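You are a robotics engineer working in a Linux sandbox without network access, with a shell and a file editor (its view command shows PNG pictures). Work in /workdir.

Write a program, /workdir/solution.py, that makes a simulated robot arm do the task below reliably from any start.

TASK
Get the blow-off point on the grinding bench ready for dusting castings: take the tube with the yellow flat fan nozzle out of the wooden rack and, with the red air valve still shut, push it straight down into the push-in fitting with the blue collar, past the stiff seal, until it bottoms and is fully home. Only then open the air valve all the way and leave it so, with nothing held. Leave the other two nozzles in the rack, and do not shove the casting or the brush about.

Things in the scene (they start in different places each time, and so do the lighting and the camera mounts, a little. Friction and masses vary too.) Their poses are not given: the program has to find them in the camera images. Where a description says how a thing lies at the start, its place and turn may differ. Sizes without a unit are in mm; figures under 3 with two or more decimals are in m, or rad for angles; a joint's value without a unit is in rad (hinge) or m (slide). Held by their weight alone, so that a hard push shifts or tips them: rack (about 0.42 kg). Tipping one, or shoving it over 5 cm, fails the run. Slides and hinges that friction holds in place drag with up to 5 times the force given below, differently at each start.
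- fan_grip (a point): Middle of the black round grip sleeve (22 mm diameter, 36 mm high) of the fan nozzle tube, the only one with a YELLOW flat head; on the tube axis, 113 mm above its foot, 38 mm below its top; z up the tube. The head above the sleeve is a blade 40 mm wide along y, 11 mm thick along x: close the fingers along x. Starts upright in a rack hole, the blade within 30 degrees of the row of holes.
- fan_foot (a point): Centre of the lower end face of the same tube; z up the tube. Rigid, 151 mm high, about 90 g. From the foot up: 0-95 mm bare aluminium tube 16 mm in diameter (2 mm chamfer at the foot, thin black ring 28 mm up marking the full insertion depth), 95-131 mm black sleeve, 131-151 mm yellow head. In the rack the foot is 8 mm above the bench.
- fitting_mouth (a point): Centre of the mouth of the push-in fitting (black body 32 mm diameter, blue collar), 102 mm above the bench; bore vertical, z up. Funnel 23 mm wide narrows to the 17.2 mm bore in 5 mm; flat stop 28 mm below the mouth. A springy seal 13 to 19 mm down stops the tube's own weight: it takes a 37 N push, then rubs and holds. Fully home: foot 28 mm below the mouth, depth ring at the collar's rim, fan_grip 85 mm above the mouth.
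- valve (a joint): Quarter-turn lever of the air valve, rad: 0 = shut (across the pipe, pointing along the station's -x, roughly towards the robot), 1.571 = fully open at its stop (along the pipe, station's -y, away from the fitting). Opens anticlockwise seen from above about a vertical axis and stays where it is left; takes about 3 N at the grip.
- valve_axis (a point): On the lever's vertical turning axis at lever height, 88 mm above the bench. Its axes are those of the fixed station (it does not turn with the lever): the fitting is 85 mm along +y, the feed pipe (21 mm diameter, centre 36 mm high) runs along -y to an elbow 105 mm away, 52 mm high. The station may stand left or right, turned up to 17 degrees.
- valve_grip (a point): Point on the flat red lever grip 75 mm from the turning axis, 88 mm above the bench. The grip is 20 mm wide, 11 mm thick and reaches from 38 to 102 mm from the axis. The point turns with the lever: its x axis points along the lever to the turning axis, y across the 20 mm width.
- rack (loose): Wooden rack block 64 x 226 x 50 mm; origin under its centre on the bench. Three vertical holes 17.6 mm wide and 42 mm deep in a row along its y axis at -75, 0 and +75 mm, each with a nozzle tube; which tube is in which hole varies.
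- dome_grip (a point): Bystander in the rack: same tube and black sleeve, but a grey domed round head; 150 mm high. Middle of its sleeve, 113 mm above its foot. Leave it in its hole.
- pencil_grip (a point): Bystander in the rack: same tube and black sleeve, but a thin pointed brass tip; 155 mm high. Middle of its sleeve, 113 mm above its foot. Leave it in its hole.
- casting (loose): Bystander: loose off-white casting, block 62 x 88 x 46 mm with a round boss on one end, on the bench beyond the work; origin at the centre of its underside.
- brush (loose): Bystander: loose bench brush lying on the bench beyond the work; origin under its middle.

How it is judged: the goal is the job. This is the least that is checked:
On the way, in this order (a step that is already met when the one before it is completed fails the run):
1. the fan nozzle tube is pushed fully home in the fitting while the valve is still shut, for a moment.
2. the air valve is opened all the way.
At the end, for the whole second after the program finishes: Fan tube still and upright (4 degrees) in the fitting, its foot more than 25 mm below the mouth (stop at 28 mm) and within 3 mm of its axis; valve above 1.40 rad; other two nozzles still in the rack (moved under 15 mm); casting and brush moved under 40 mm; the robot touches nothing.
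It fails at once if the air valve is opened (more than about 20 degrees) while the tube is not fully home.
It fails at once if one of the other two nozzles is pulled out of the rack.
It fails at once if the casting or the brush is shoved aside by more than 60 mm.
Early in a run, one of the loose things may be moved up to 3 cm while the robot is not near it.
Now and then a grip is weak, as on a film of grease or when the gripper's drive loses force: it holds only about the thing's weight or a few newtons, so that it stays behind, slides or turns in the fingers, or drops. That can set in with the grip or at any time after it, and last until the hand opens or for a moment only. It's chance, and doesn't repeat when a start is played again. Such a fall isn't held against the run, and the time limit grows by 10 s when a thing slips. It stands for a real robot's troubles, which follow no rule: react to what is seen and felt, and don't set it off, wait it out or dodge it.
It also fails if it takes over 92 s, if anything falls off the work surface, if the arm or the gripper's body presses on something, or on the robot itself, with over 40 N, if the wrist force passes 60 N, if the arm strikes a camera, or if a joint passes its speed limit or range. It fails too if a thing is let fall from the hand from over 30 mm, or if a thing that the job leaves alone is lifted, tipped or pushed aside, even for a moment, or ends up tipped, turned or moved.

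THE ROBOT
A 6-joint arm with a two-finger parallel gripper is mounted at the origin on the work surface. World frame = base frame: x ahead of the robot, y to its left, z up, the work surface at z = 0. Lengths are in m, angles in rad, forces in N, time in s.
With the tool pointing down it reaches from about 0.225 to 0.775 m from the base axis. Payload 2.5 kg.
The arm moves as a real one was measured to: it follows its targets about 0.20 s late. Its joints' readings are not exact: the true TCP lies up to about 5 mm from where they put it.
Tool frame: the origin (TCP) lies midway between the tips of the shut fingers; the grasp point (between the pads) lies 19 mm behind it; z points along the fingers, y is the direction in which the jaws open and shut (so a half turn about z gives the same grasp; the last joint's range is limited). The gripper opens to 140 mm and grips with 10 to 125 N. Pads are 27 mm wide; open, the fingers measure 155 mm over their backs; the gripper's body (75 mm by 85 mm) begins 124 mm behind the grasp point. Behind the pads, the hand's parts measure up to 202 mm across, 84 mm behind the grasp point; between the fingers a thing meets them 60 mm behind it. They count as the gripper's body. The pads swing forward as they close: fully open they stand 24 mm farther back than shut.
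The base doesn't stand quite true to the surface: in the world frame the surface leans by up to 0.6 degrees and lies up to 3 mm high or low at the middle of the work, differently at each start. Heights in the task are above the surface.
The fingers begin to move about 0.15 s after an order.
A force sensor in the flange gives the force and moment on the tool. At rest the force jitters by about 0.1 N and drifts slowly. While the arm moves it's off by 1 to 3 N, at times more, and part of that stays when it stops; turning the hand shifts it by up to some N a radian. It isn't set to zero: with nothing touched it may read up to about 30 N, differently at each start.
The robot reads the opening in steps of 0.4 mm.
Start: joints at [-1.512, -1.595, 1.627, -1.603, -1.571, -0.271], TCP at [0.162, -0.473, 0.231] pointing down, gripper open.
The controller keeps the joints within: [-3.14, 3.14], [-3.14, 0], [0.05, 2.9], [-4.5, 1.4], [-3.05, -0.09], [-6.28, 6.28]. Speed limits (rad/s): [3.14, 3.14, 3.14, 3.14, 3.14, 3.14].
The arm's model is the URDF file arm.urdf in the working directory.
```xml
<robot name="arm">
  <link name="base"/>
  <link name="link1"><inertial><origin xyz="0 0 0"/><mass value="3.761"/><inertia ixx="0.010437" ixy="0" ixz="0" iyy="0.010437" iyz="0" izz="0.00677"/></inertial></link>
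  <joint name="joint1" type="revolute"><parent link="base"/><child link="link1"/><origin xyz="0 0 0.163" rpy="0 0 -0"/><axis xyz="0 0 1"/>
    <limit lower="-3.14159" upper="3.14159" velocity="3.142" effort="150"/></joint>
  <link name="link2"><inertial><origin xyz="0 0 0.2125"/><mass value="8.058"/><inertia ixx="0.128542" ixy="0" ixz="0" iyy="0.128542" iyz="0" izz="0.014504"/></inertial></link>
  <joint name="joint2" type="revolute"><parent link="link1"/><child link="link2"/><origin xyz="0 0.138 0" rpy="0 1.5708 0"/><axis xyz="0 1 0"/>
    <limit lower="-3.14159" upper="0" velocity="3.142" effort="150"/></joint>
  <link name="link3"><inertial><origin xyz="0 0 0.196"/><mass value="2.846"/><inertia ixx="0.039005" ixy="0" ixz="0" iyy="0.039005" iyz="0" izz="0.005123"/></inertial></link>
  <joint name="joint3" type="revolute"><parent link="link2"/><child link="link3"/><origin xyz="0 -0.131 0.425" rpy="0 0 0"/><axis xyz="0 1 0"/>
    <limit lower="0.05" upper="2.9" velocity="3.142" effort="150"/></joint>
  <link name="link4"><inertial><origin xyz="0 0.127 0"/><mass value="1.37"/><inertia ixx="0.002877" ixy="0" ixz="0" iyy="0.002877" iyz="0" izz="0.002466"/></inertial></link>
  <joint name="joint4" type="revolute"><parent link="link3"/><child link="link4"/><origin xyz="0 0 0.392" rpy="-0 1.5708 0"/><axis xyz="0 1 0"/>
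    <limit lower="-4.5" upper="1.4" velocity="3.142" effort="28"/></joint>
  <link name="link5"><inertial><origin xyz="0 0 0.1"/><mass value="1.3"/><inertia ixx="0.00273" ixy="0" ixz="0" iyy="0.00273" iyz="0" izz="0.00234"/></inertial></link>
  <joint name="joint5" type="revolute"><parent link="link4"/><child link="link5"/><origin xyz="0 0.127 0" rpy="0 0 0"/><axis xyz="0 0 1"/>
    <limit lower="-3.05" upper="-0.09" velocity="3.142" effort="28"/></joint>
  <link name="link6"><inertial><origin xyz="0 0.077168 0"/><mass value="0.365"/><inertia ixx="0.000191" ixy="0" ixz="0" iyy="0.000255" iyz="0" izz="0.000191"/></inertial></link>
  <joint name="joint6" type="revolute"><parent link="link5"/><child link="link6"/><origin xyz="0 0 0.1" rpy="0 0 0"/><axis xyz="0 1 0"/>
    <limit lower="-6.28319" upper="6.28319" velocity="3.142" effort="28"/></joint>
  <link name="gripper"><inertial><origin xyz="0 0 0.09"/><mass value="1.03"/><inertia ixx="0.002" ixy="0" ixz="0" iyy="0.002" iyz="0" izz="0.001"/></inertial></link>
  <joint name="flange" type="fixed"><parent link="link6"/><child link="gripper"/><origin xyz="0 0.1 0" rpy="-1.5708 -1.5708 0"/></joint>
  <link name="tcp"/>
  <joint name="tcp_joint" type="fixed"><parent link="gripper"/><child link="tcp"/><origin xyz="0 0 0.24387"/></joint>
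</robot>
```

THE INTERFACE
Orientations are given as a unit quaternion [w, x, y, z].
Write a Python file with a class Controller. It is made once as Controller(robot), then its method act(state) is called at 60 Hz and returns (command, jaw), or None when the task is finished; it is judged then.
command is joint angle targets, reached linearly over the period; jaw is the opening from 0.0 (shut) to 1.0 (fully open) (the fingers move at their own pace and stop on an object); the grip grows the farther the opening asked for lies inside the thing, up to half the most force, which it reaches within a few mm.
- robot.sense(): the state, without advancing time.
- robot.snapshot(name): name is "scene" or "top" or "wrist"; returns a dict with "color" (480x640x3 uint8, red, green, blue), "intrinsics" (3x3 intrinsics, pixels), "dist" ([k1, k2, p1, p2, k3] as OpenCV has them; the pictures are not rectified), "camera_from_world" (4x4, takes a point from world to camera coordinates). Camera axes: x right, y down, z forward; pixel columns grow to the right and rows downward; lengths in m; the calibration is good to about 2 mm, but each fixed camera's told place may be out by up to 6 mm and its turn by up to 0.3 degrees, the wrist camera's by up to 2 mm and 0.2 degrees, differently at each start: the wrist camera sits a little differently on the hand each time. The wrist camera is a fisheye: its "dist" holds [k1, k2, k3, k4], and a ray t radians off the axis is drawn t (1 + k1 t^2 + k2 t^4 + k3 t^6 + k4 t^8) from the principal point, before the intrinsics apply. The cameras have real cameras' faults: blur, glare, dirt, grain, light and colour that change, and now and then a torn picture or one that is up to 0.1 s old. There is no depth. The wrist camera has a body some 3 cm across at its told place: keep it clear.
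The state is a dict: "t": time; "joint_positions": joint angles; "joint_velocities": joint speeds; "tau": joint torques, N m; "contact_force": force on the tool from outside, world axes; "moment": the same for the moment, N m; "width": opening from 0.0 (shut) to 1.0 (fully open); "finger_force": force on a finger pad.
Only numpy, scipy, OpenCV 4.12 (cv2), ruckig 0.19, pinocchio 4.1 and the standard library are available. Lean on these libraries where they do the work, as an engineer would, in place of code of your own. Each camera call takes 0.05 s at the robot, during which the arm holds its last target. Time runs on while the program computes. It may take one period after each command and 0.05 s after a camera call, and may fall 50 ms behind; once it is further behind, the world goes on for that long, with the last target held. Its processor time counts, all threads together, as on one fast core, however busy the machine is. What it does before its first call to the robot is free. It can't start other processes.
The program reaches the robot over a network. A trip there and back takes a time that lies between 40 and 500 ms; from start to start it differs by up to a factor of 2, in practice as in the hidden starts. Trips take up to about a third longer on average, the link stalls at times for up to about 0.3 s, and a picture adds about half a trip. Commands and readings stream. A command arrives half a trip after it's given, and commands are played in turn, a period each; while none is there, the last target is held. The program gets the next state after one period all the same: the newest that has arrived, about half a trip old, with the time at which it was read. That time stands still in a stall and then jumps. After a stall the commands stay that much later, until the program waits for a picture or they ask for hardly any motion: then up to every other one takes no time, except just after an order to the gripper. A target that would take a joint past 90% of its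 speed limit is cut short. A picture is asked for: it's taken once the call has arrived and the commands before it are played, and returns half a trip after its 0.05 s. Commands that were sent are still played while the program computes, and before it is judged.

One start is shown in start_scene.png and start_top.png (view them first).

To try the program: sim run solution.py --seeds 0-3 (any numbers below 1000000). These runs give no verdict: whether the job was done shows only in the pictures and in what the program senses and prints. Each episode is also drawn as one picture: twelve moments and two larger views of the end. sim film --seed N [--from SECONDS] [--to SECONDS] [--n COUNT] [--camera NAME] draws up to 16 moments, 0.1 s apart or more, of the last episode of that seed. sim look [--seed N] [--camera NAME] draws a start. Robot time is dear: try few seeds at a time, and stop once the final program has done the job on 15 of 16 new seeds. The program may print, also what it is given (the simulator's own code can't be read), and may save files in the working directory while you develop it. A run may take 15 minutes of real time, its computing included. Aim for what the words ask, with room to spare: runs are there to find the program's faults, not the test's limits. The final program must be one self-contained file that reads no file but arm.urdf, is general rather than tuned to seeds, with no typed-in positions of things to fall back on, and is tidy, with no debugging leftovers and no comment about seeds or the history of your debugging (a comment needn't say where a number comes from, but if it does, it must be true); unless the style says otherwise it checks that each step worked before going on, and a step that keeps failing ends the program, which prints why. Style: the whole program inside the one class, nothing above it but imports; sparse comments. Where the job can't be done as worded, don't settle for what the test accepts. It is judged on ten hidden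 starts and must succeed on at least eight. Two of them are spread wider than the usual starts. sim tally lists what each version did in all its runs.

```bash
cd /workdir; ls -la; sim --help; sim run --help; sim film --help; sim look --help; nproc; python3 --version
```

View /workdir/start_scene.png

View /workdir/start_top.png

```text
total 648
drwxr-xr-x  3 agent agent   4096 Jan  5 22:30 .
drwxr-xr-x 23 root  root    4096 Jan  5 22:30 ..
-rw-r--r--  1 agent agent   2854 Jan  1  1970 arm.urdf
drwxr-xr-x  2 agent agent   4096 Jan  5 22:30 pics
-rw-r--r--  1 agent agent 334278 Jan  1  1970 start_scene.png
-rw-r--r--  1 agent agent 309493 Jan  1  1970 start_top.png
usage: sim [-h] {run,look,film,tally} ...

positional arguments:
  {run,look,film,tally}

options:
  -h, --help            show this help message and exit
usage: sim run [-h] [--seeds SEEDS] [--film] program

positional arguments:
  program

options:
  -h, --help     show this help message and exit
  --seeds SEEDS
  --film
usage: sim film [-h] [--seed SEED] [--from START] [--to STOP] [--n N]
                [--camera CAMERA]

options:
  -h, --help       show this help message and exit
  --seed SEED
  --from START
  --to STOP
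  --n N
  --camera CAMERA
usage: sim look [-h] [--seed SEED] [--camera CAMERA]

options:
  -h, --help       show this help message and exit
  --seed SEED
  --camera CAMERA
4
Python 3.13.15
```

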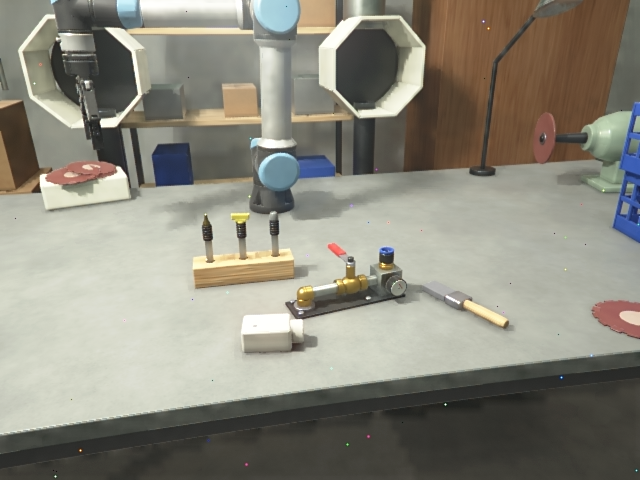

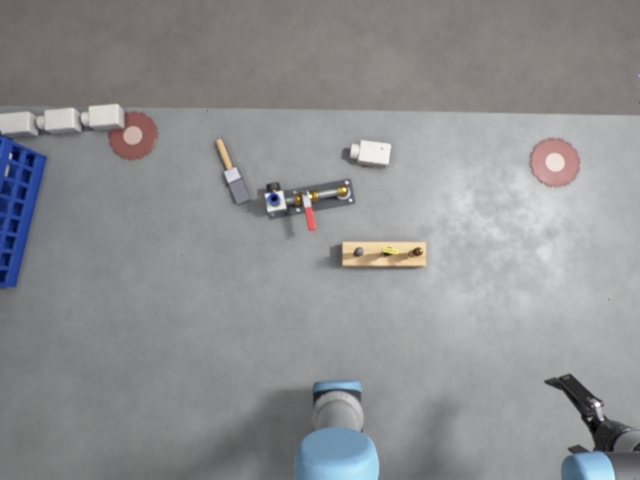

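```bash
cd /workdir; cat arm.urdf | head -5; for s in 1 2 3 4 5 6; do sim look --seed $s --camera top; done; sim look --seed 1 --camera wrist; ls pics; sim tally
```

```text
<robot name="arm">
  <link name="base"/>
  <link name="link1"><inertial><origin xyz="0 0 0"/><mass value="3.761"/><inertia ixx="0.010437" ixy="0" ixz="0" iyy="0.010437" iyz="0" izz="0.00677"/></inertial></link>
  <joint name="joint1" type="revolute"><parent link="base"/><child link="link1"/><origin xyz="0 0 0.163" rpy="0 0 -0"/><axis xyz="0 0 1"/>
    <limit lower="-3.14159" upper="3.14159" velocity="3.142" effort="150"/></joint>
picture: /workdir/pics/look_1.png
picture: /workdir/pics/look_2.png
picture: /workdir/pics/look_3.png
picture: /workdir/pics/look_4.png
picture: /workdir/pics/look_5.png
picture: /workdir/pics/look_6.png
picture: /workdir/pics/look_7.png
look_1.png
look_2.png
look_3.png
look_4.png
look_5.png
look_6.png
look_7.png
no runs yet
```

```bash
cd /workdir; python3 -c "
import cv2,numpy as np
I=[cv2.imread(f'pics/look_{i}.png') for i in range(1,8)]
print([i.shape for i in I])
cv2.imwrite('m.png',np.vstack([np.hstack(I[0:3]),np.hstack(I[3:6])]))"
```

View /workdir/m.png

View /workdir/pics/look_7.png

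```text
[(480, 640, 3), (480, 640, 3), (480, 640, 3), (480, 640, 3), (480, 640, 3), (480, 640, 3), (480, 640, 3)]
```

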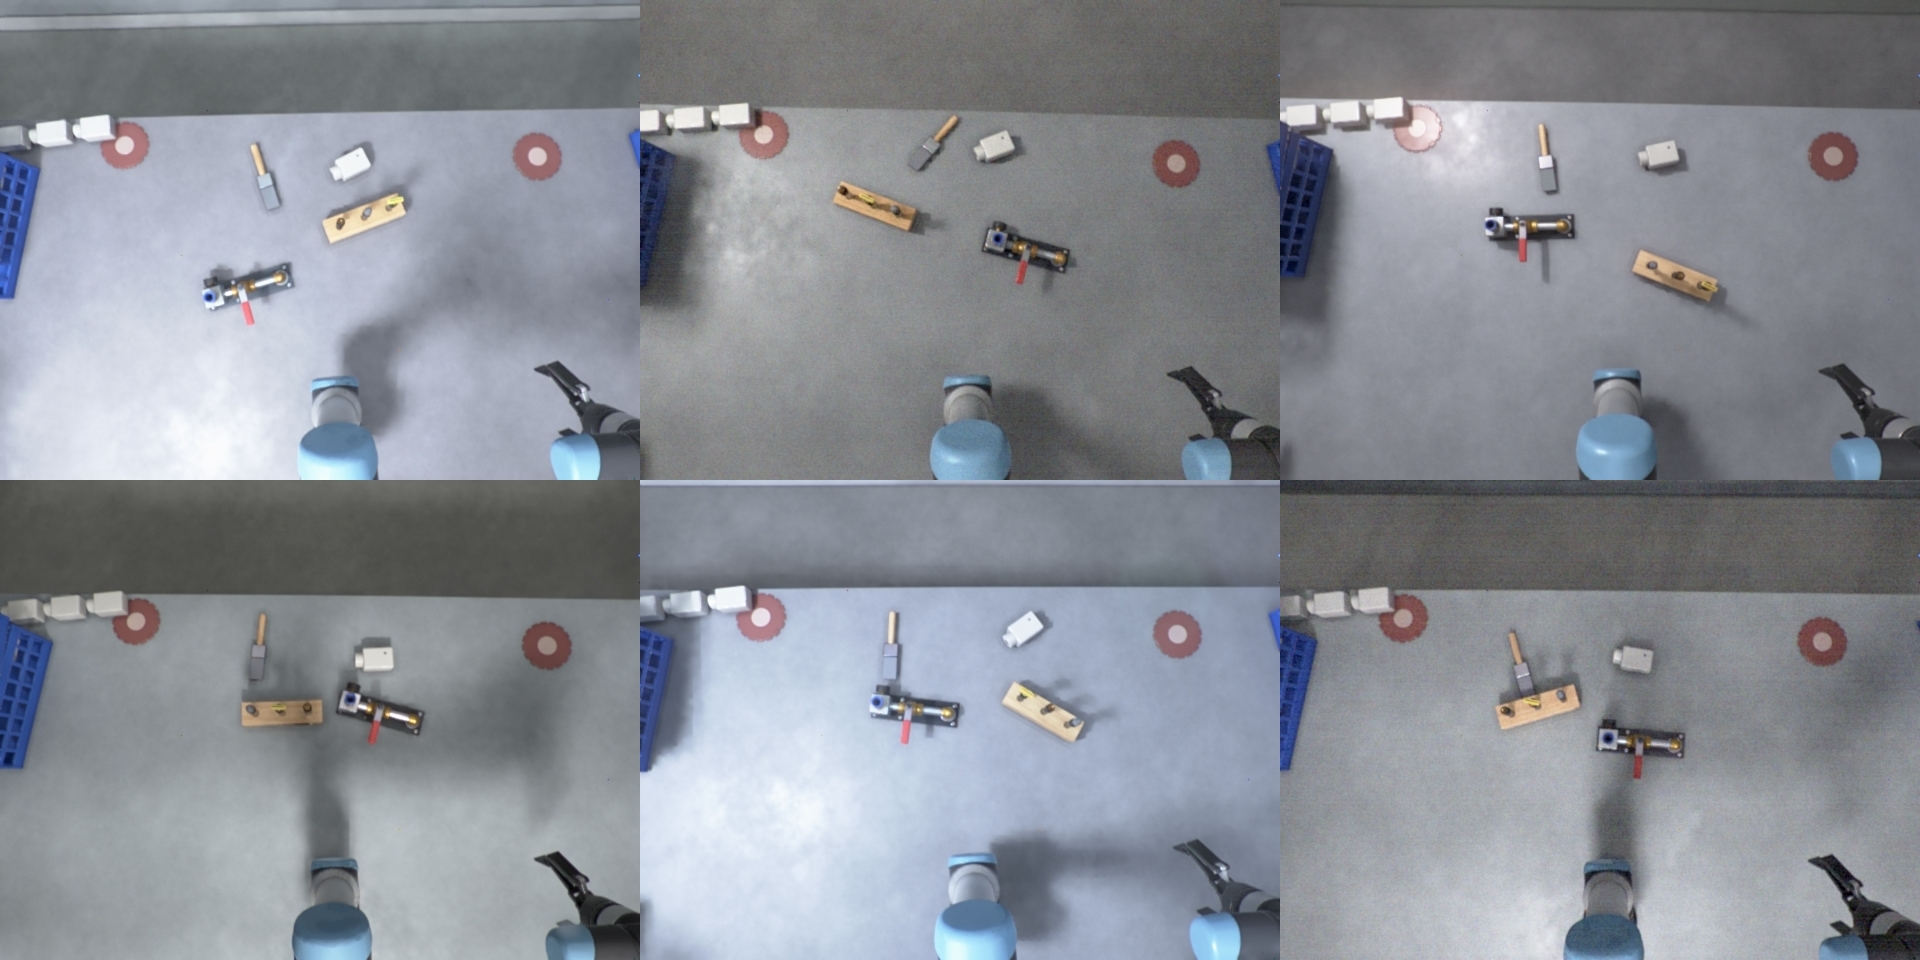

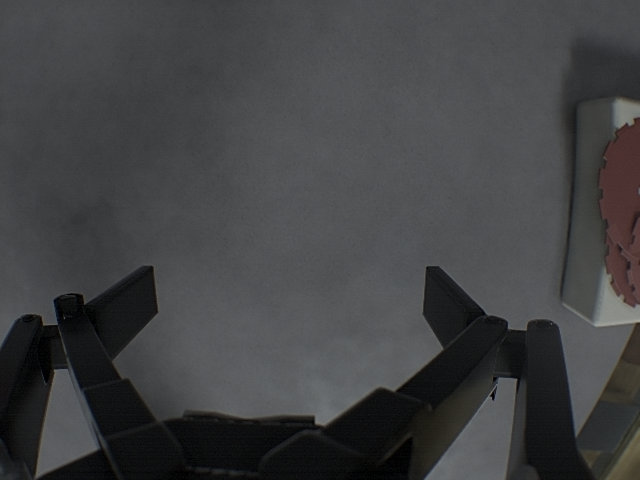

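```bash
cd /workdir; mkdir -p d; cat > probe.py <<'E'
import numpy as np, pickle, pinocchio as pin, os, sys
np.set_printoptions(precision=4,suppress=True)
class Controller:
    def __init__(s,r):
        s.r=r; s.m=pin.buildModelFromUrdf('arm.urdf'); s.d=s.m.createData(); s.n=0
    def act(s,st):
        s.n+=1
        if s.n<5: 
            print(st); return st['joint_positions'],1.0
        pin.framesForwardKinematics(s.m,s.d,np.array(st['joint_positions']))
        T=s.d.oMf[s.m.getFrameId('tcp')].homogeneous
        print(T, os.getcwd())
        o={}
        for c in ['top','scene','wrist']:
            p=s.r.snapshot(c); o[c]=p; print(c,s.r.sense()['t'],p.keys(),p['intrinsics'],p['dist'],np.linalg.inv(p['camera_from_world']),sep='\n')
        print(np.linalg.inv(T)@np.linalg.inv(p['camera_from_world']))
        pickle.dump(o,open('d/probe.pkl','wb'))
        return None
E
sim run probe.py --seeds 1; ls d pics
```

```text
seed 1: ran (2.07 s)
  peaks (forces smoothed over 0.04 s; joint_speed as a share of its limit): {'wrist_N': 0.02, 'joint_speed': 0.0}
  printed:
    {'t': 0.0, 'joint_positions': array([-1.5123, -1.5945,  1.6272, -1.6035, -1.5708, -0.2713]), 'joint_velocities': array([-0.0005,  0.0002, -0.001 , -0.0003,  0.0006,  0.0012]), 'tau': array([  0.2039, -22.5023, -23.7254,  -2.6665,   0.0236,   0.0097]), 'contact_force': array([  2.152 , -14.8348,  -6.5846]), 'moment': array([ 0.0421, -0.0044,  0.0323]), 'finger_force': 0.0, 'width': 1.0006857142857142}
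    {'t': 0.0, 'joint_positions': array([-1.5123, -1.5945,  1.6272, -1.6035, -1.5708, -0.2713]), 'joint_velocities': array([-0.0005,  0.0002, -0.001 , -0.0003,  0.0006,  0.0012]), 'tau': array([  0.2039, -22.5023, -23.7254,  -2.6665,   0.0236,   0.0097]), 'contact_force': array([  2.152 , -14.8348,  -6.5846]), 'moment': array([ 0.0421, -0.0044,  0.0323]), 'finger_force': 0.0, 'width': 1.0006857142857142}
    {'t': 0.0, 'joint_positions': array([-1.5123, -1.5945,  1.6272, -1.6035, -1.5708, -0.2713]), 'joint_velocities': array([-0.0005,  0.0002, -0.001 , -0.0003,  0.0006,  0.0012]), 'tau': array([  0.2039, -22.5023, -23.7254,  -2.6665,   0.0236,   0.0097]), 'contact_force': array([  2.152 , -14.8348,  -6.5846]), 'moment': array([ 0.0421, -0.0044,  0.0323]), 'finger_force': 0.0, 'width': 1.0006857142857142}
    {'t': 0.0, 'joint_positions': array([-1.5123, -1.5945,  1.6272, -1.6035, -1.5708, -0.2713]), 'joint_velocities': array([-0.0005,  0.0002, -0.001 , -0.0003,  0.0006,  0.0012]), 'tau': array([  0.2039, -22.5023, -23.7254,  -2.6665,   0.0236,   0.0097]), 'contact_force': array([  2.152 , -14.8348,  -6.5846]), 'moment': array([ 0.0421, -0.0044,  0.0323]), 'finger_force': 0.0, 'width': 1.0006857142857142}
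    [[ 0.3239 -0.9461 -0.      0.1619]
     [-0.9461 -0.3239 -0.     -0.4731]
     [ 0.      0.     -1.      0.2312]
     [ 0.      0.      0.      1.    ]] /workdir
    top
    0.2333
    dict_keys(['color', 'intrinsics', 'dist', 'camera_from_world'])
    [[433.96   0.   319.92]
     [  0.   433.46 238.35]
     [  0.     0.     1.  ]]
    [-0.0539  0.0591 -0.0008  0.0007 -0.0192]
    [[-0.0201 -0.9943  0.1042  0.4286]
     [-0.9998  0.0202  0.0002  0.0467]
     [-0.0023 -0.1042 -0.9946  1.2531]
     [ 0.      0.      0.      1.    ]]
    scene
    0.4583
    dict_keys(['color', 'intrinsics', 'dist', 'camera_from_world'])
    [[500.2   0.  316.6]
     [  0.  500.2 238.5]
     [  0.    0.    1. ]]
    [0.069 0.    0.    0.    0.   ]
    [[ 0.1979  0.356  -0.9133  1.6063]
     [ 0.9802 -0.0653  0.1869 -0.1623]
     [ 0.0069 -0.9322 -0.3619  0.505 ]
     [ 0.      0.      0.      1.    ]]
    wrist
    0.7167
    dict_keys(['color', 'intrinsics', 'dist', 'camera_from_world'])
    [[419.3   0.  319.5]
     [  0.  419.  239.5]
     [  0.    0.    1. ]]
    [-0.012  0.     0.     0.   ]
    [[-0.9463 -0.3166 -0.0654  0.1688]
     [-0.3233  0.9267  0.1918 -0.542 ]
     [-0.0001  0.2027 -0.9792  0.4552]
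     [ 0.      0.      0.      1.    ]]
    [[-0.0006 -0.9792 -0.2027  0.0674]
     [ 1.     -0.0006 -0.0002  0.0158]
     [ 0.0001 -0.2027  0.9792 -0.224 ]
     [ 0.      0.      0.      1.    ]]
seed 1 drawn, picture: /workdir/pics/film_1_1.png
1 run
d:
probe.pkl

pics:
film_1_1.png
look_1.png
look_2.png
look_3.png
look_4.png
look_5.png
look_6.png
look_7.png
```

```bash
cd /workdir; cat > probe.py <<'E'
import numpy as np, pickle, pinocchio as pin, cv2, time
from scipy.spatial.transform import Rotation as Rot
np.set_printoptions(precision=4,suppress=True)
class Controller:
    def __init__(s,r):
        s.r=r; s.m=pin.buildModelFromUrdf('arm.urdf'); s.d=s.m.createData(); s.f=s.m.getFrameId('tcp'); s.g=s.run(); s.jaw=1.;s.pics=[];s.log=[];s.tag=''
    def fk(s,q):
        pin.framesForwardKinematics(s.m,s.d,np.array(q)); return s.d.oMf[s.f].copy()
    def ik(s,T):
        q=s.q.copy()
        for i in range(10):
            e=pin.log6(s.fk(q).actInv(T)).vector
            if np.linalg.norm(e)<1e-7:break
            q+=np.linalg.solve(pin.computeFrameJacobian(s.m,s.d,q,s.f),e)
        return q
    def act(s,st):
        s.st=st
        try: next(s.g)
        except StopIteration:
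            pickle.dump((s.pics,s.log),open('d/p_%s.pkl'%s.id,'wb'));return None
        s.log.append((s.tag,st['t'],*s.fk(s.q).translation,*s.fk(st['joint_positions']).translation,*st['contact_force'],*st['moment'],st['width'],st['finger_force']))
        return s.q,s.jaw
    def move(s,p,yaw,T):
        A=s.fk(s.q);R=Rot.from_euler('xz',[np.pi,yaw]).as_matrix();w=pin.log3(A.rotation.T@R)
        for u in np.linspace(0,1,int(T*60)):
            u=u**3*(10-15*u+6*u*u)
            s.q=s.ik(pin.SE3(A.rotation@pin.exp3(w*u),A.translation*(1-u)+u*np.array(p)));yield
    def wait(s,T):
        for i in range(int(T*60)):yield
    def snap(s,c,tag):
        p=s.r.snapshot(c);p['name']=c;p['tag']=tag;p['T']=s.fk(s.r.sense()['joint_positions']).homogeneous;s.pics.append(p)
        if c=='wrist':print(tag,(np.linalg.inv(p['T'])@np.linalg.inv(p['camera_from_world']))[:3,3], p['T'][:3,3]-s.fk(s.q).translation)
        return p
    def blobs(s,p,m,z):
        n,l,st,c=cv2.connectedComponentsWithStats(m.astype(np.uint8));W=np.linalg.inv(p['camera_from_world']);o=[]
        for i in range(1,n):
            r=W[:3,:3]@np.r_[cv2.undistortPoints(c[i].reshape(1,1,2),p['intrinsics'],np.array(p['dist'])).ravel(),1]
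            x=W[:3,3]+r*(z-W[2,3])/r[2]
            if .25<x[0]<.75 and abs(x[1])<.36 and st[i,4]<400:o.append((st[i,4],x))
        o.sort(key=lambda a:-a[0]);print(o[:3]);return o[0][1]
    def run(s):
        s.q=np.array(s.st['joint_positions']);s.id='%d'%(time.time()*100%1e6);print(s.id)
        p=s.snap('top','top');s.snap('scene','scene')
        h,sa,v=cv2.split(cv2.cvtColor(p['color'],cv2.COLOR_RGB2HSV))
        B=s.blobs(p,(h>105)&(h<125)&(sa>140)&(v>60),.102)
        Y=s.blobs(p,(h>25)&(h<38)&(sa>90)&(v>120),.155)
        R=s.blobs(p,((h>172)|(h<6))&(sa>100)&(v>100),.09)
        y=-np.pi/2;s.jaw=.5
        yield from s.move([B[0],B[1]+.06,.22],y,2.5);yield from s.wait(.6);s.snap('wrist','b0')
        yield from s.move([B[0],B[1],.2],y,1);yield from s.wait(.6);s.snap('wrist','b1')
        yield from s.move([B[0],B[1],.125],y,1);yield from s.wait(.6);s.snap('wrist','b2')
        yield from s.move([B[0],B[1],.2],y,1)
        yield from s.move([B[0],B[1],.2],0,1.5)
        yield from s.move([B[0],B[1],.2],-y,1.5);yield from s.wait(.6);s.snap('wrist','b3')
        yield from s.move([B[0]-.016,B[1]-.067,.125],-y,1.5);yield from s.wait(.6);s.snap('wrist','b4')
        yield from s.move([B[0],B[1]-.067,.22],-y,1)
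        yield from s.move([Y[0],Y[1],.22],-y,1.5);yield from s.wait(.6);s.snap('wrist','y0')
        yield from s.move([Y[0],Y[1],.22],0,1.5)
        yield from s.move([Y[0],Y[1],.22],y,1.5);yield from s.wait(.6);s.snap('wrist','y1')
        yield from s.move([Y[0]+.016,Y[1]+.067,.185],y,1);yield from s.wait(.6);s.snap('wrist','y2')
        s.jaw=0
        yield from s.move([Y[0],Y[1],.185],y,1);yield from s.wait(.6);s.snap('wrist','y3');s.snap('scene','s')
E
sim run probe.py --seeds 1-3
```

```text
seed 1: ran (27.08 s)
  peaks (forces smoothed over 0.04 s; joint_speed as a share of its limit): {'wrist_N': 1.62, 'joint_speed': 0.83}
  printed:
    848366
    [(np.int32(38), array([0.3993, 0.345 , 0.102 ]))]
    [(np.int32(40), array([ 0.6385, -0.1484,  0.155 ]))]
    [(np.int32(106), array([0.3566, 0.2432, 0.09  ]))]
    b0 [ 0.0675  0.0158 -0.224 ] [-0. -0. -0.]
    b1 [ 0.0674  0.0158 -0.224 ] [0. 0. 0.]
    b2 [ 0.0674  0.0158 -0.224 ] [-0. -0. -0.]
    b3 [ 0.0674  0.0158 -0.224 ] [ 0. -0. -0.]
    b4 [ 0.0674  0.0158 -0.224 ] [-0. -0. -0.]
    y0 [ 0.0675  0.0158 -0.224 ] [-0.  0.  0.]
    y1 [ 0.0674  0.0158 -0.224 ] [-0. -0. -0.]
    y2 [ 0.0674  0.0158 -0.224 ] [ 0. -0. -0.]
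    y3 [ 0.0674  0.0158 -0.224 ] [0. 0. 0.]
seed 2: stopped at 0.60 s: the program stopped with an error, or used up its computing time (0.6 s)
  peaks (forces smoothed over 0.04 s; joint_speed as a share of its limit): {'wrist_N': 0.02, 'joint_speed': 0.0}
  printed:
    Traceback (most recent call last):
      File "/workdir/probe.py", line 18, in act
        try: next(s.g)
             ~~~~^^^^^
      File "/workdir/probe.py", line 46, in run
        Y=s.blobs(p,(h>25)&(h<38)&(sa>90)&(v>120),.155)
      File "/workdir/probe.py", line 40, in blobs
        o.sort(key=lambda a:-a[0]);print(o[:3]);return o[0][1]
                                                       ~^^^
    IndexError: list index out of range
    848366
    [(np.int32(15), array([ 0.5626, -0.0662,  0.102 ])), (np.int32(7), array([ 0.5498, -0.067 ,  0.102 ]))]
    []
seed 3: stopped at 0.62 s: the program stopped with an error, or used up its computing time (0.62 s)
  peaks (forces smoothed over 0.04 s; joint_speed as a share of its limit): {'wrist_N': 0.03, 'joint_speed': 0.0}
  printed:
    Traceback (most recent call last):
      File "/workdir/probe.py", line 18, in act
        try: next(s.g)
             ~~~~^^^^^
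      File "/workdir/probe.py", line 46, in run
        Y=s.blobs(p,(h>25)&(h<38)&(sa>90)&(v>120),.155)
      File "/workdir/probe.py", line 40, in blobs
        o.sort(key=lambda a:-a[0]);print(o[:3]);return o[0][1]
                                                       ~^^^
    IndexError: list index out of range
    848366
    [(np.int32(1), array([0.5692, 0.3519, 0.102 ]))]
    []
seed 1 drawn, picture: /workdir/pics/film_4_1.png
3 run
```

```bash
cd /workdir; mv d/p_848366.pkl d/p1.pkl; python3 -c "
import cv2,numpy as np,pickle
P,L=pickle.load(open('d/p1.pkl','rb'))
I=[p['color'][...,::-1] for p in P if p['name']=='wrist']
cv2.imwrite('m.png',np.vstack([np.hstack(I[i:i+3]) for i in (0,3,6)]))
I=[cv2.imread(f'pics/look_{i}.png')[170:330,180:460] for i in range(1,7)]
cv2.imwrite('m2.png',cv2.resize(np.vstack([np.hstack(I[i:i+2]) for i in (0,2,4)]),None,fx=3,fy=3,interpolation=cv2.INTER_NEAREST))"
```

View /workdir/m.png

View /workdir/m2.png

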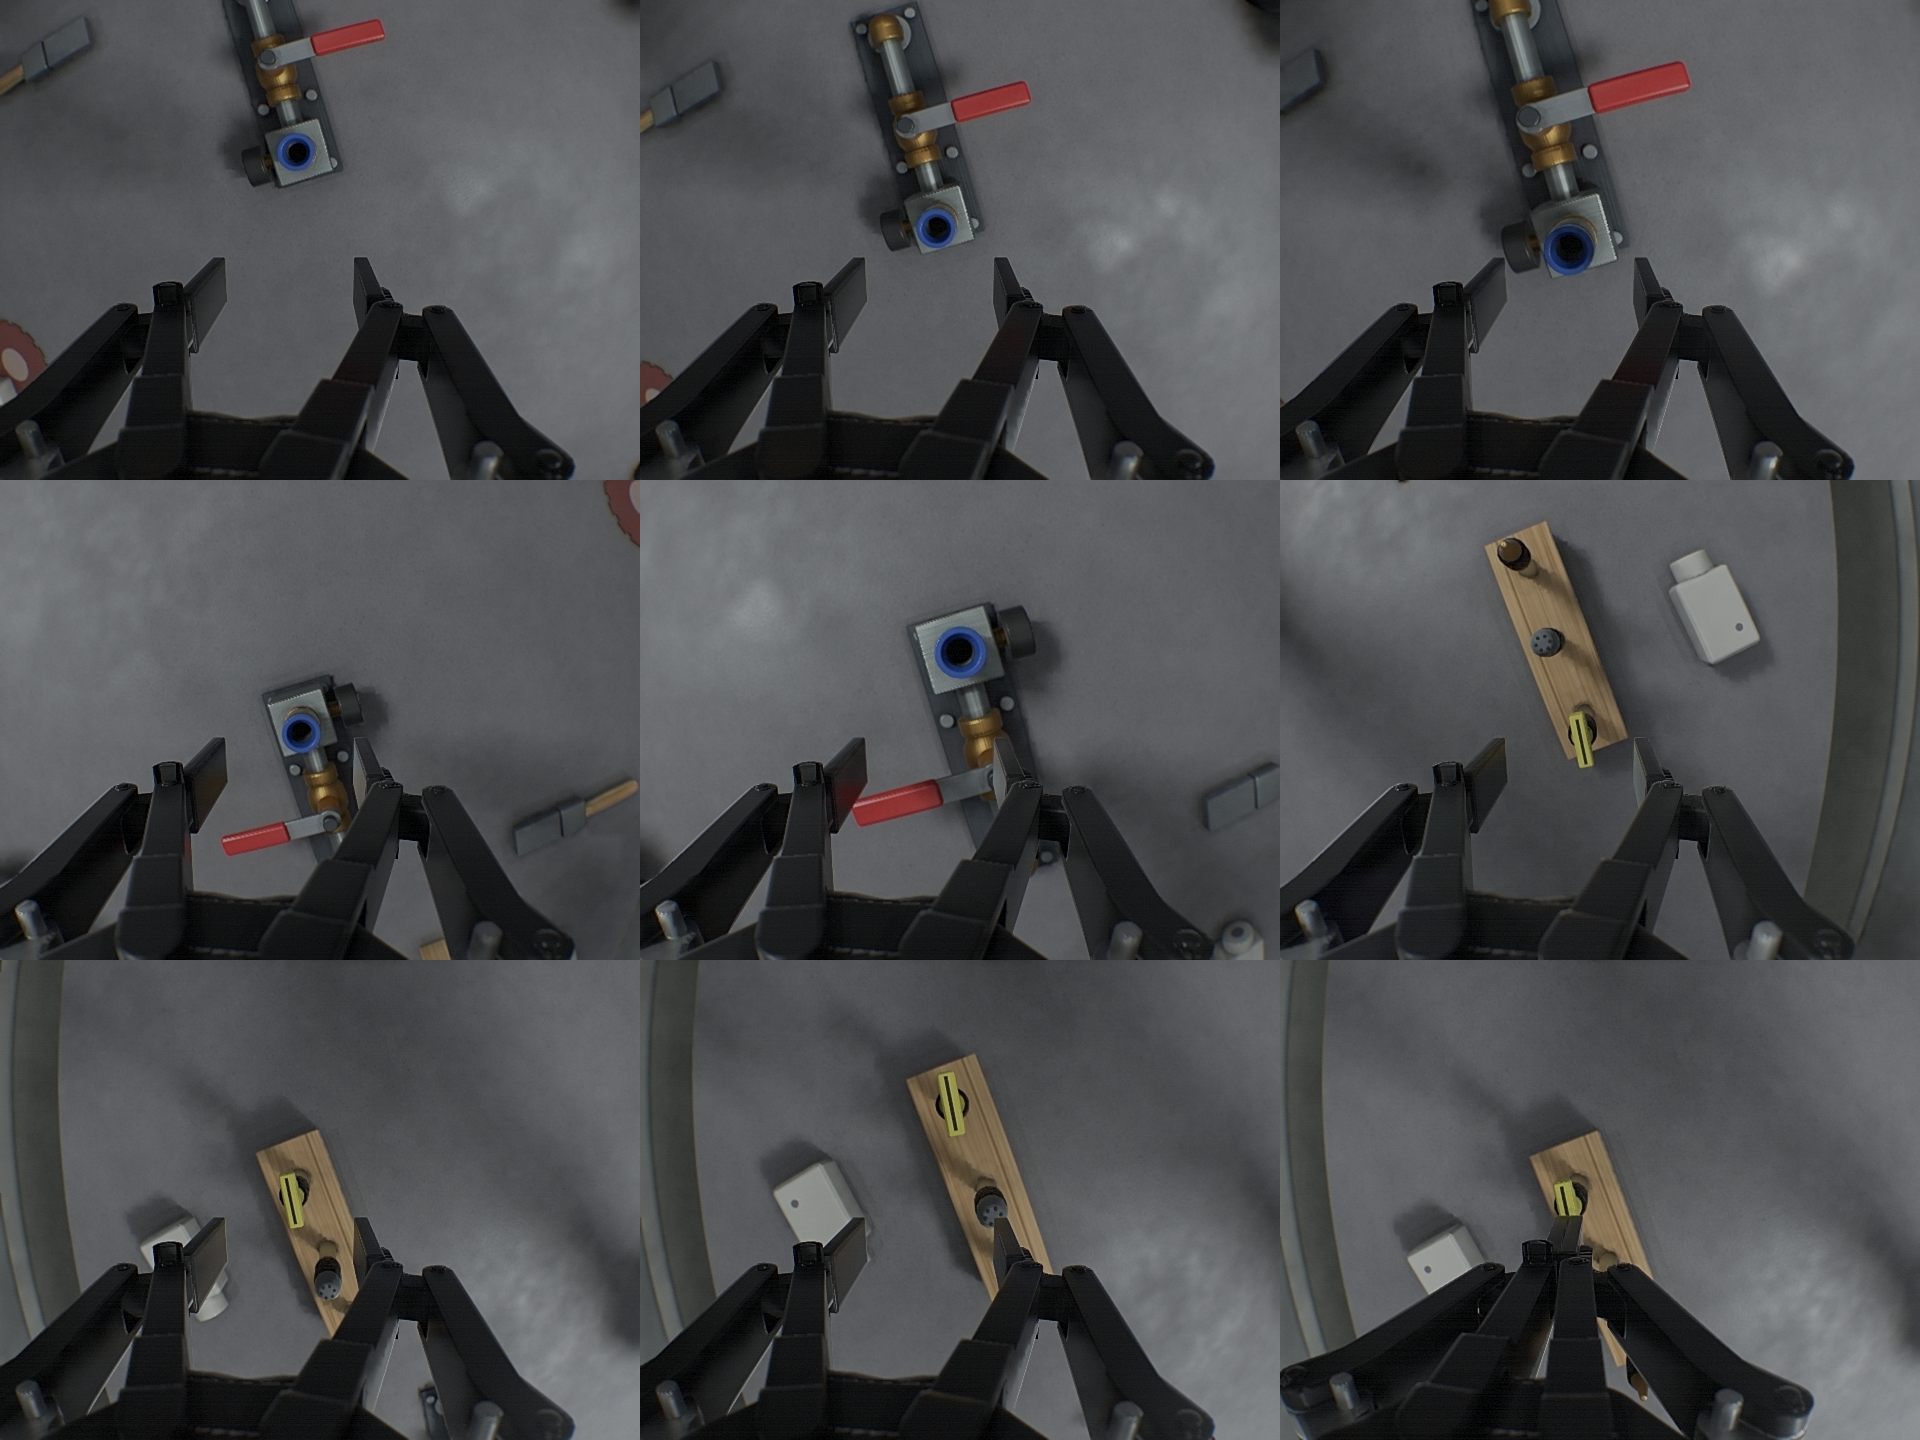

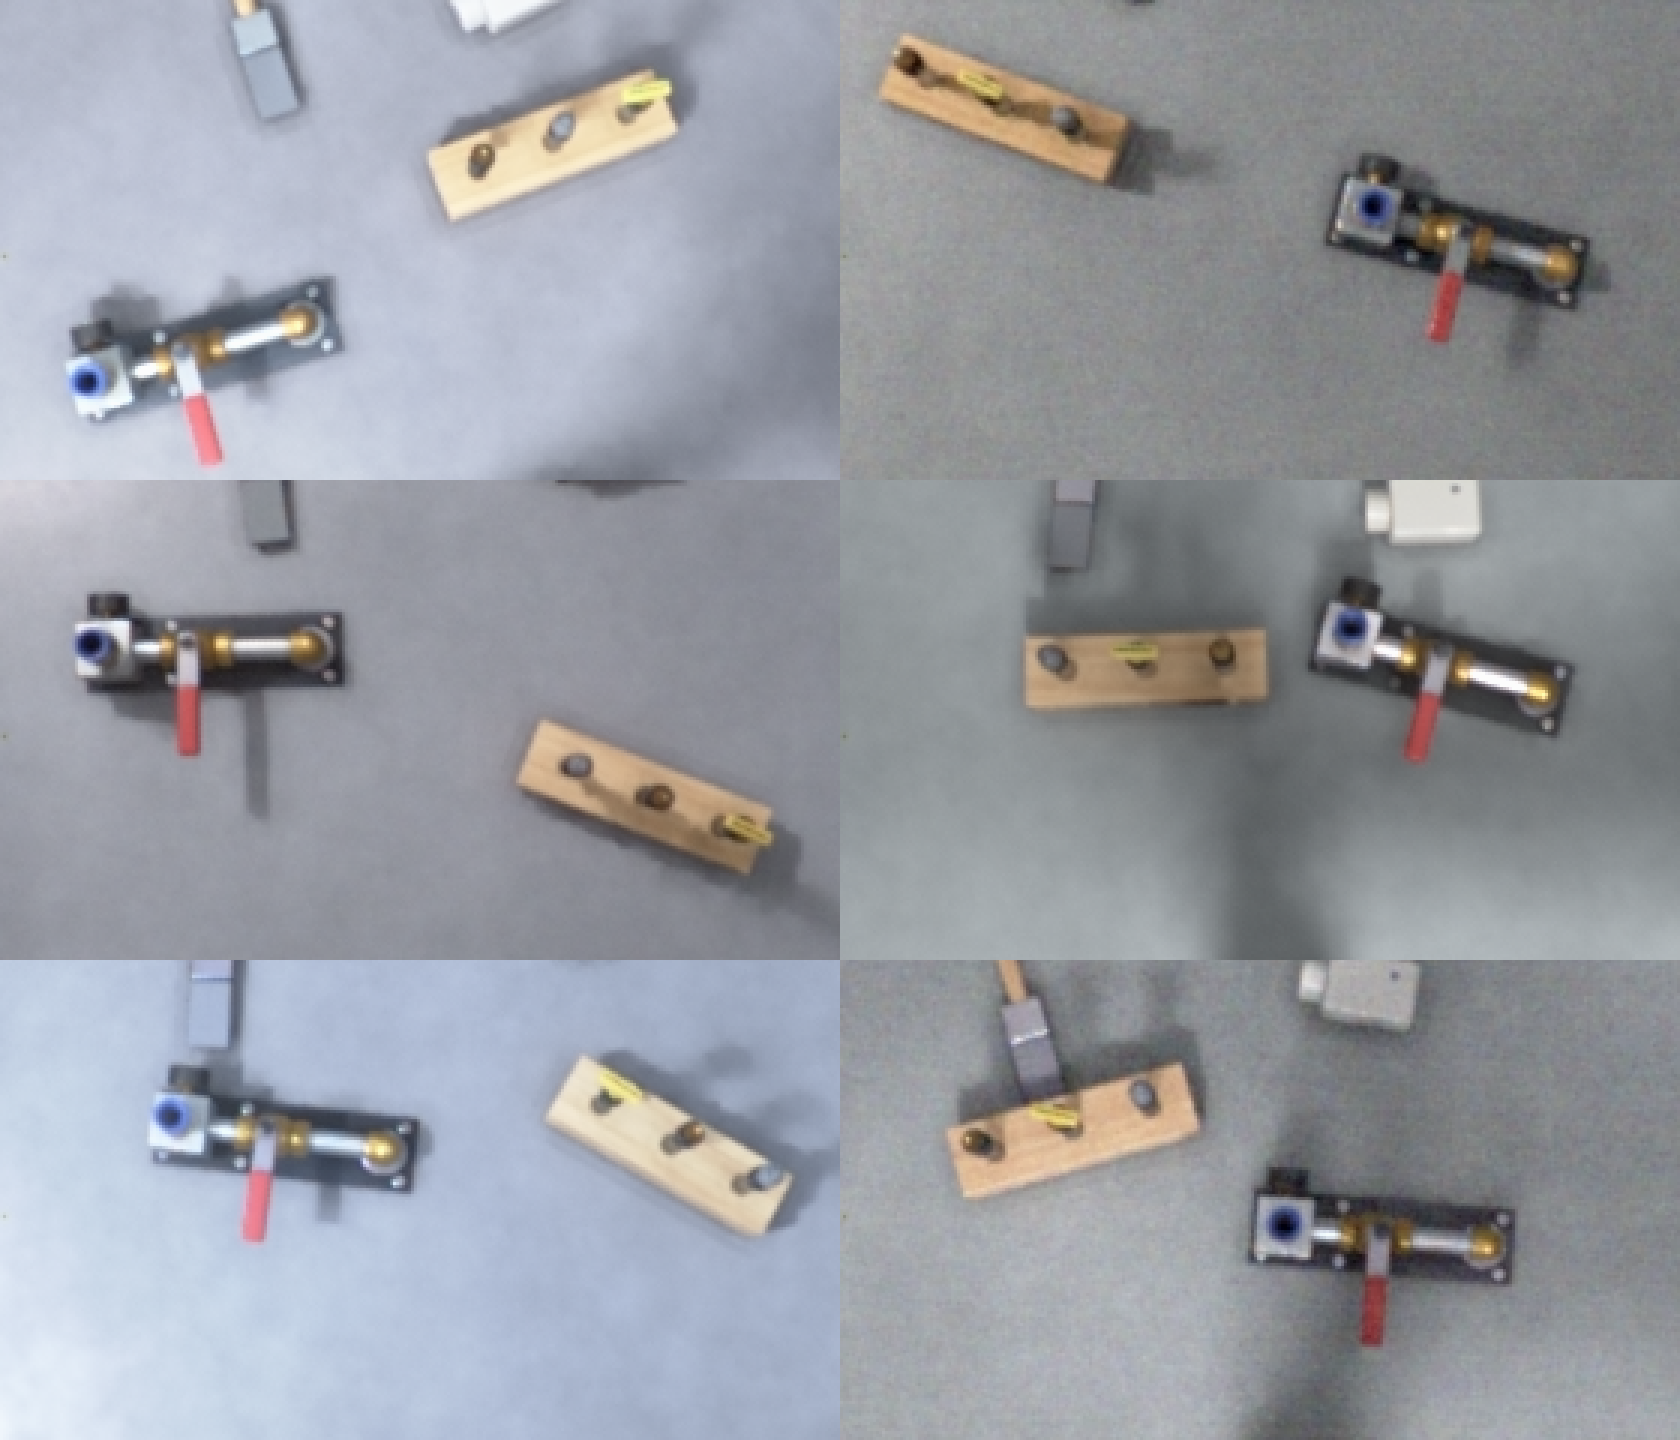

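```bash
cd /workdir; cat > an.py <<'E'
import cv2,numpy as np,pickle
np.set_printoptions(precision=2,suppress=True,linewidth=160)
P,L=pickle.load(open('d/p1.pkl','rb'))
def proj(p,X):
    C=p['camera_from_world'];x=(X.reshape(-1,3)@C[:3,:3].T+C[:3,3]);x=x[:,:2]/x[:,2:]
    return cv2.fisheye.distortPoints(x[None],p['intrinsics'],np.array(p['dist']))[0]
def ortho(p,c,h,res):
    g=np.arange(-h,h+res/2,res);X=np.stack([*np.meshgrid(g,g),np.zeros((len(g),)*2)],-1)+c
    return cv2.remap(p['color'],proj(p,X).reshape(len(g),len(g),2).astype('f'),None,cv2.INTER_LINEAR),X
O=[];rays={'b':[],'y':[]}
for p in P:
    if p['name']!='wrist':continue
    k=p['tag'][0]
    I,X=ortho(p,np.array([.3993,.345,.102] if k=='b' else [.6385,-.1484,.159]),.04,.0002);O.append(I[...,::-1])
    r,g,b=cv2.split(I.astype('f'))
    s=b-(r+g)/2 if k=='b' else g-b-2*np.maximum(r-g,0)
    m=s>.5*np.sort(s.ravel())[-2000]
    pts=(X[m][:,:2]*1000).astype('f');H=cv2.convexHull(pts)
    e=cv2.fitEllipse(H) if k=='b' else cv2.minAreaRect(H)
    C=np.linalg.inv(p['camera_from_world'])[:3,3]*1000
    print(p['tag'],np.r_[e[0],e[1],e[2]],C,I[m].mean(0));rays[k].append((C,np.r_[e[0],X[0,0,2]*1000]))
def tri(R):
    A=0;b=0
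    for C,x in R:
        d=(x-C)/np.linalg.norm(x-C);M=np.eye(3)-np.outer(d,d);A=A+M;b=b+M@C
    return np.linalg.solve(A,b)
print(tri(rays['b'][:3]),tri(rays['b'][3:]),tri(rays['y'][1:3]))
cv2.imwrite('m.png',np.vstack([np.hstack(O[i:i+3]) for i in (0,3,6)]))
A=np.array([l[1:] for l in L]);print(A[::40,[0,7,8,9,10,11,12,13,14]])
E
python3 an.py
```

View /workdir/m.png

```text
b0 [403.23 335.59  30.72  31.17 169.15] [383.56 337.5  444.01] [ 42.    61.   108.22]
b1 [402.23 335.36  30.84  31.18 175.56] [383.56 277.56 424.02] [ 43.87  63.33 111.13]
b2 [402.76 335.66  29.88  30.7  172.21] [383.56 277.54 349.04] [29.06 43.73 81.13]
b3 [400.16 334.38  31.08  31.58 168.77] [415.13 412.39 424.02] [ 43.25  62.55 110.5 ]
b4 [399.41 334.64  30.72  30.76   9.72] [399.11 345.41 349.03] [ 43.5   64.4  116.21]
y0 [ 641.27 -154.62   13.02   39.95    9.46] [654.2  -80.88 444.01] [134.67 132.66  76.22]
y1 [ 640.65 -156.42   14.61   39.      9.78] [ 622.69 -215.79  444.02] [139.56 137.33  76.62]
y2 [ 642.96 -155.27   13.2    38.41    8.7 ] [ 638.68 -148.81  409.03] [141.37 138.66  76.93]
y3 [ 641.98 -164.94   14.92   22.82    9.87] [ 622.68 -215.77  409.02] [137.74 135.93  75.09]
[402.74 335.55 101.9 ] [399.79 334.56 102.38] [ 642.07 -155.24  152.42]
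[[  0.     2.15 -14.83  -6.58   0.04  -0.     0.03   1.     0.  ]
 [  1.08   1.51 -15.66  -5.99  -0.11   0.03   0.04   0.5    0.  ]
 [  1.75   0.62 -15.62  -7.54  -0.1    0.06   0.04   0.5    0.  ]
 [  2.41   1.42 -15.13  -5.72   0.11  -0.04   0.06   0.5    0.  ]
 [  3.08   0.68 -14.99  -7.04   0.1   -0.04   0.08   0.5    0.  ]
 [  3.98   0.96 -14.71  -6.67   0.    -0.02   0.09   0.5    0.  ]
 [  4.62   1.93 -15.43  -6.21  -0.02  -0.02   0.09   0.5    0.  ]
 [  5.31   1.02 -14.28  -5.86  -0.01  -0.02   0.09   0.5    0.  ]
 [  6.24   0.67 -14.58  -5.08  -0.01  -0.01   0.08   0.5    0.  ]
 [  6.91   0.97 -15.02  -6.77   0.    -0.02   0.09   0.5    0.  ]
 [  7.81   1.55 -15.12  -6.24  -0.    -0.02   0.1    0.5    0.  ]
 [  8.47   1.34 -14.97  -6.89  -0.    -0.02   0.09   0.5    0.  ]
 [  9.14   1.75 -14.65  -6.19   0.01  -0.01   0.06   0.5    0.  ]
 [  9.8    3.72 -11.62  -5.45  -0.01   0.08  -0.11   0.5    0.  ]
 [ 10.47   4.75  -8.84  -6.86  -0.04   0.11  -0.12   0.5    0.  ]
 [ 11.13   0.67  -6.2   -7.31  -0.13   0.11  -0.1    0.5    0.  ]
 [ 11.8   -2.1   -6.6   -7.63  -0.18   0.07  -0.     0.5    0.  ]
 [ 12.72  -2.39  -6.72  -6.37  -0.15   0.05   0.     0.5    0.  ]
 [ 13.38  -1.93  -5.65  -6.61  -0.16   0.06  -0.     0.5    0.  ]
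 [ 14.05  -1.58  -6.06  -6.25  -0.16   0.06  -0.     0.5    0.  ]
 [ 14.95  -2.11  -5.96  -6.6   -0.15   0.07   0.01   0.5    0.  ]
 [ 15.62  -2.8   -6.31  -6.91  -0.16   0.05   0.01   0.5    0.  ]
 [ 16.29  -2.59  -4.32  -6.12   0.03   0.18   0.     0.5    0.  ]
 [ 16.96  -0.5   -7.42  -4.28  -0.29  -0.02   0.     0.5    0.  ]
 [ 17.62  -2.16  -5.64  -6.75  -0.15   0.06   0.01   0.5    0.  ]
 [ 18.53  -2.08  -5.88  -5.69  -0.14   0.07  -0.     0.5    0.  ]
 [ 19.19   2.16  -7.31  -6.85  -0.07   0.12  -0.12   0.5    0.  ]
 [ 19.86   3.77  -9.72  -7.22  -0.02   0.11  -0.13   0.5    0.  ]
 [ 20.53   4.42 -11.98  -5.69   0.02   0.04  -0.04   0.5    0.  ]
 [ 21.19   1.84 -14.82  -7.13   0.03  -0.02   0.1    0.5    0.  ]
 [ 22.11   0.93 -14.51  -6.44   0.01  -0.02   0.09   0.5    0.  ]
 [ 22.77   1.26 -15.36  -5.67   0.05  -0.03   0.11   0.5    0.  ]
 [ 23.67   1.1  -15.34  -6.29   0.02  -0.02   0.1    0.5    0.  ]
 [ 24.34   1.67 -15.99  -6.45   0.06  -0.03   0.09   0.     0.  ]
 [ 25.     1.76 -15.15  -6.74   0.01  -0.02   0.09   0.     0.  ]]
```

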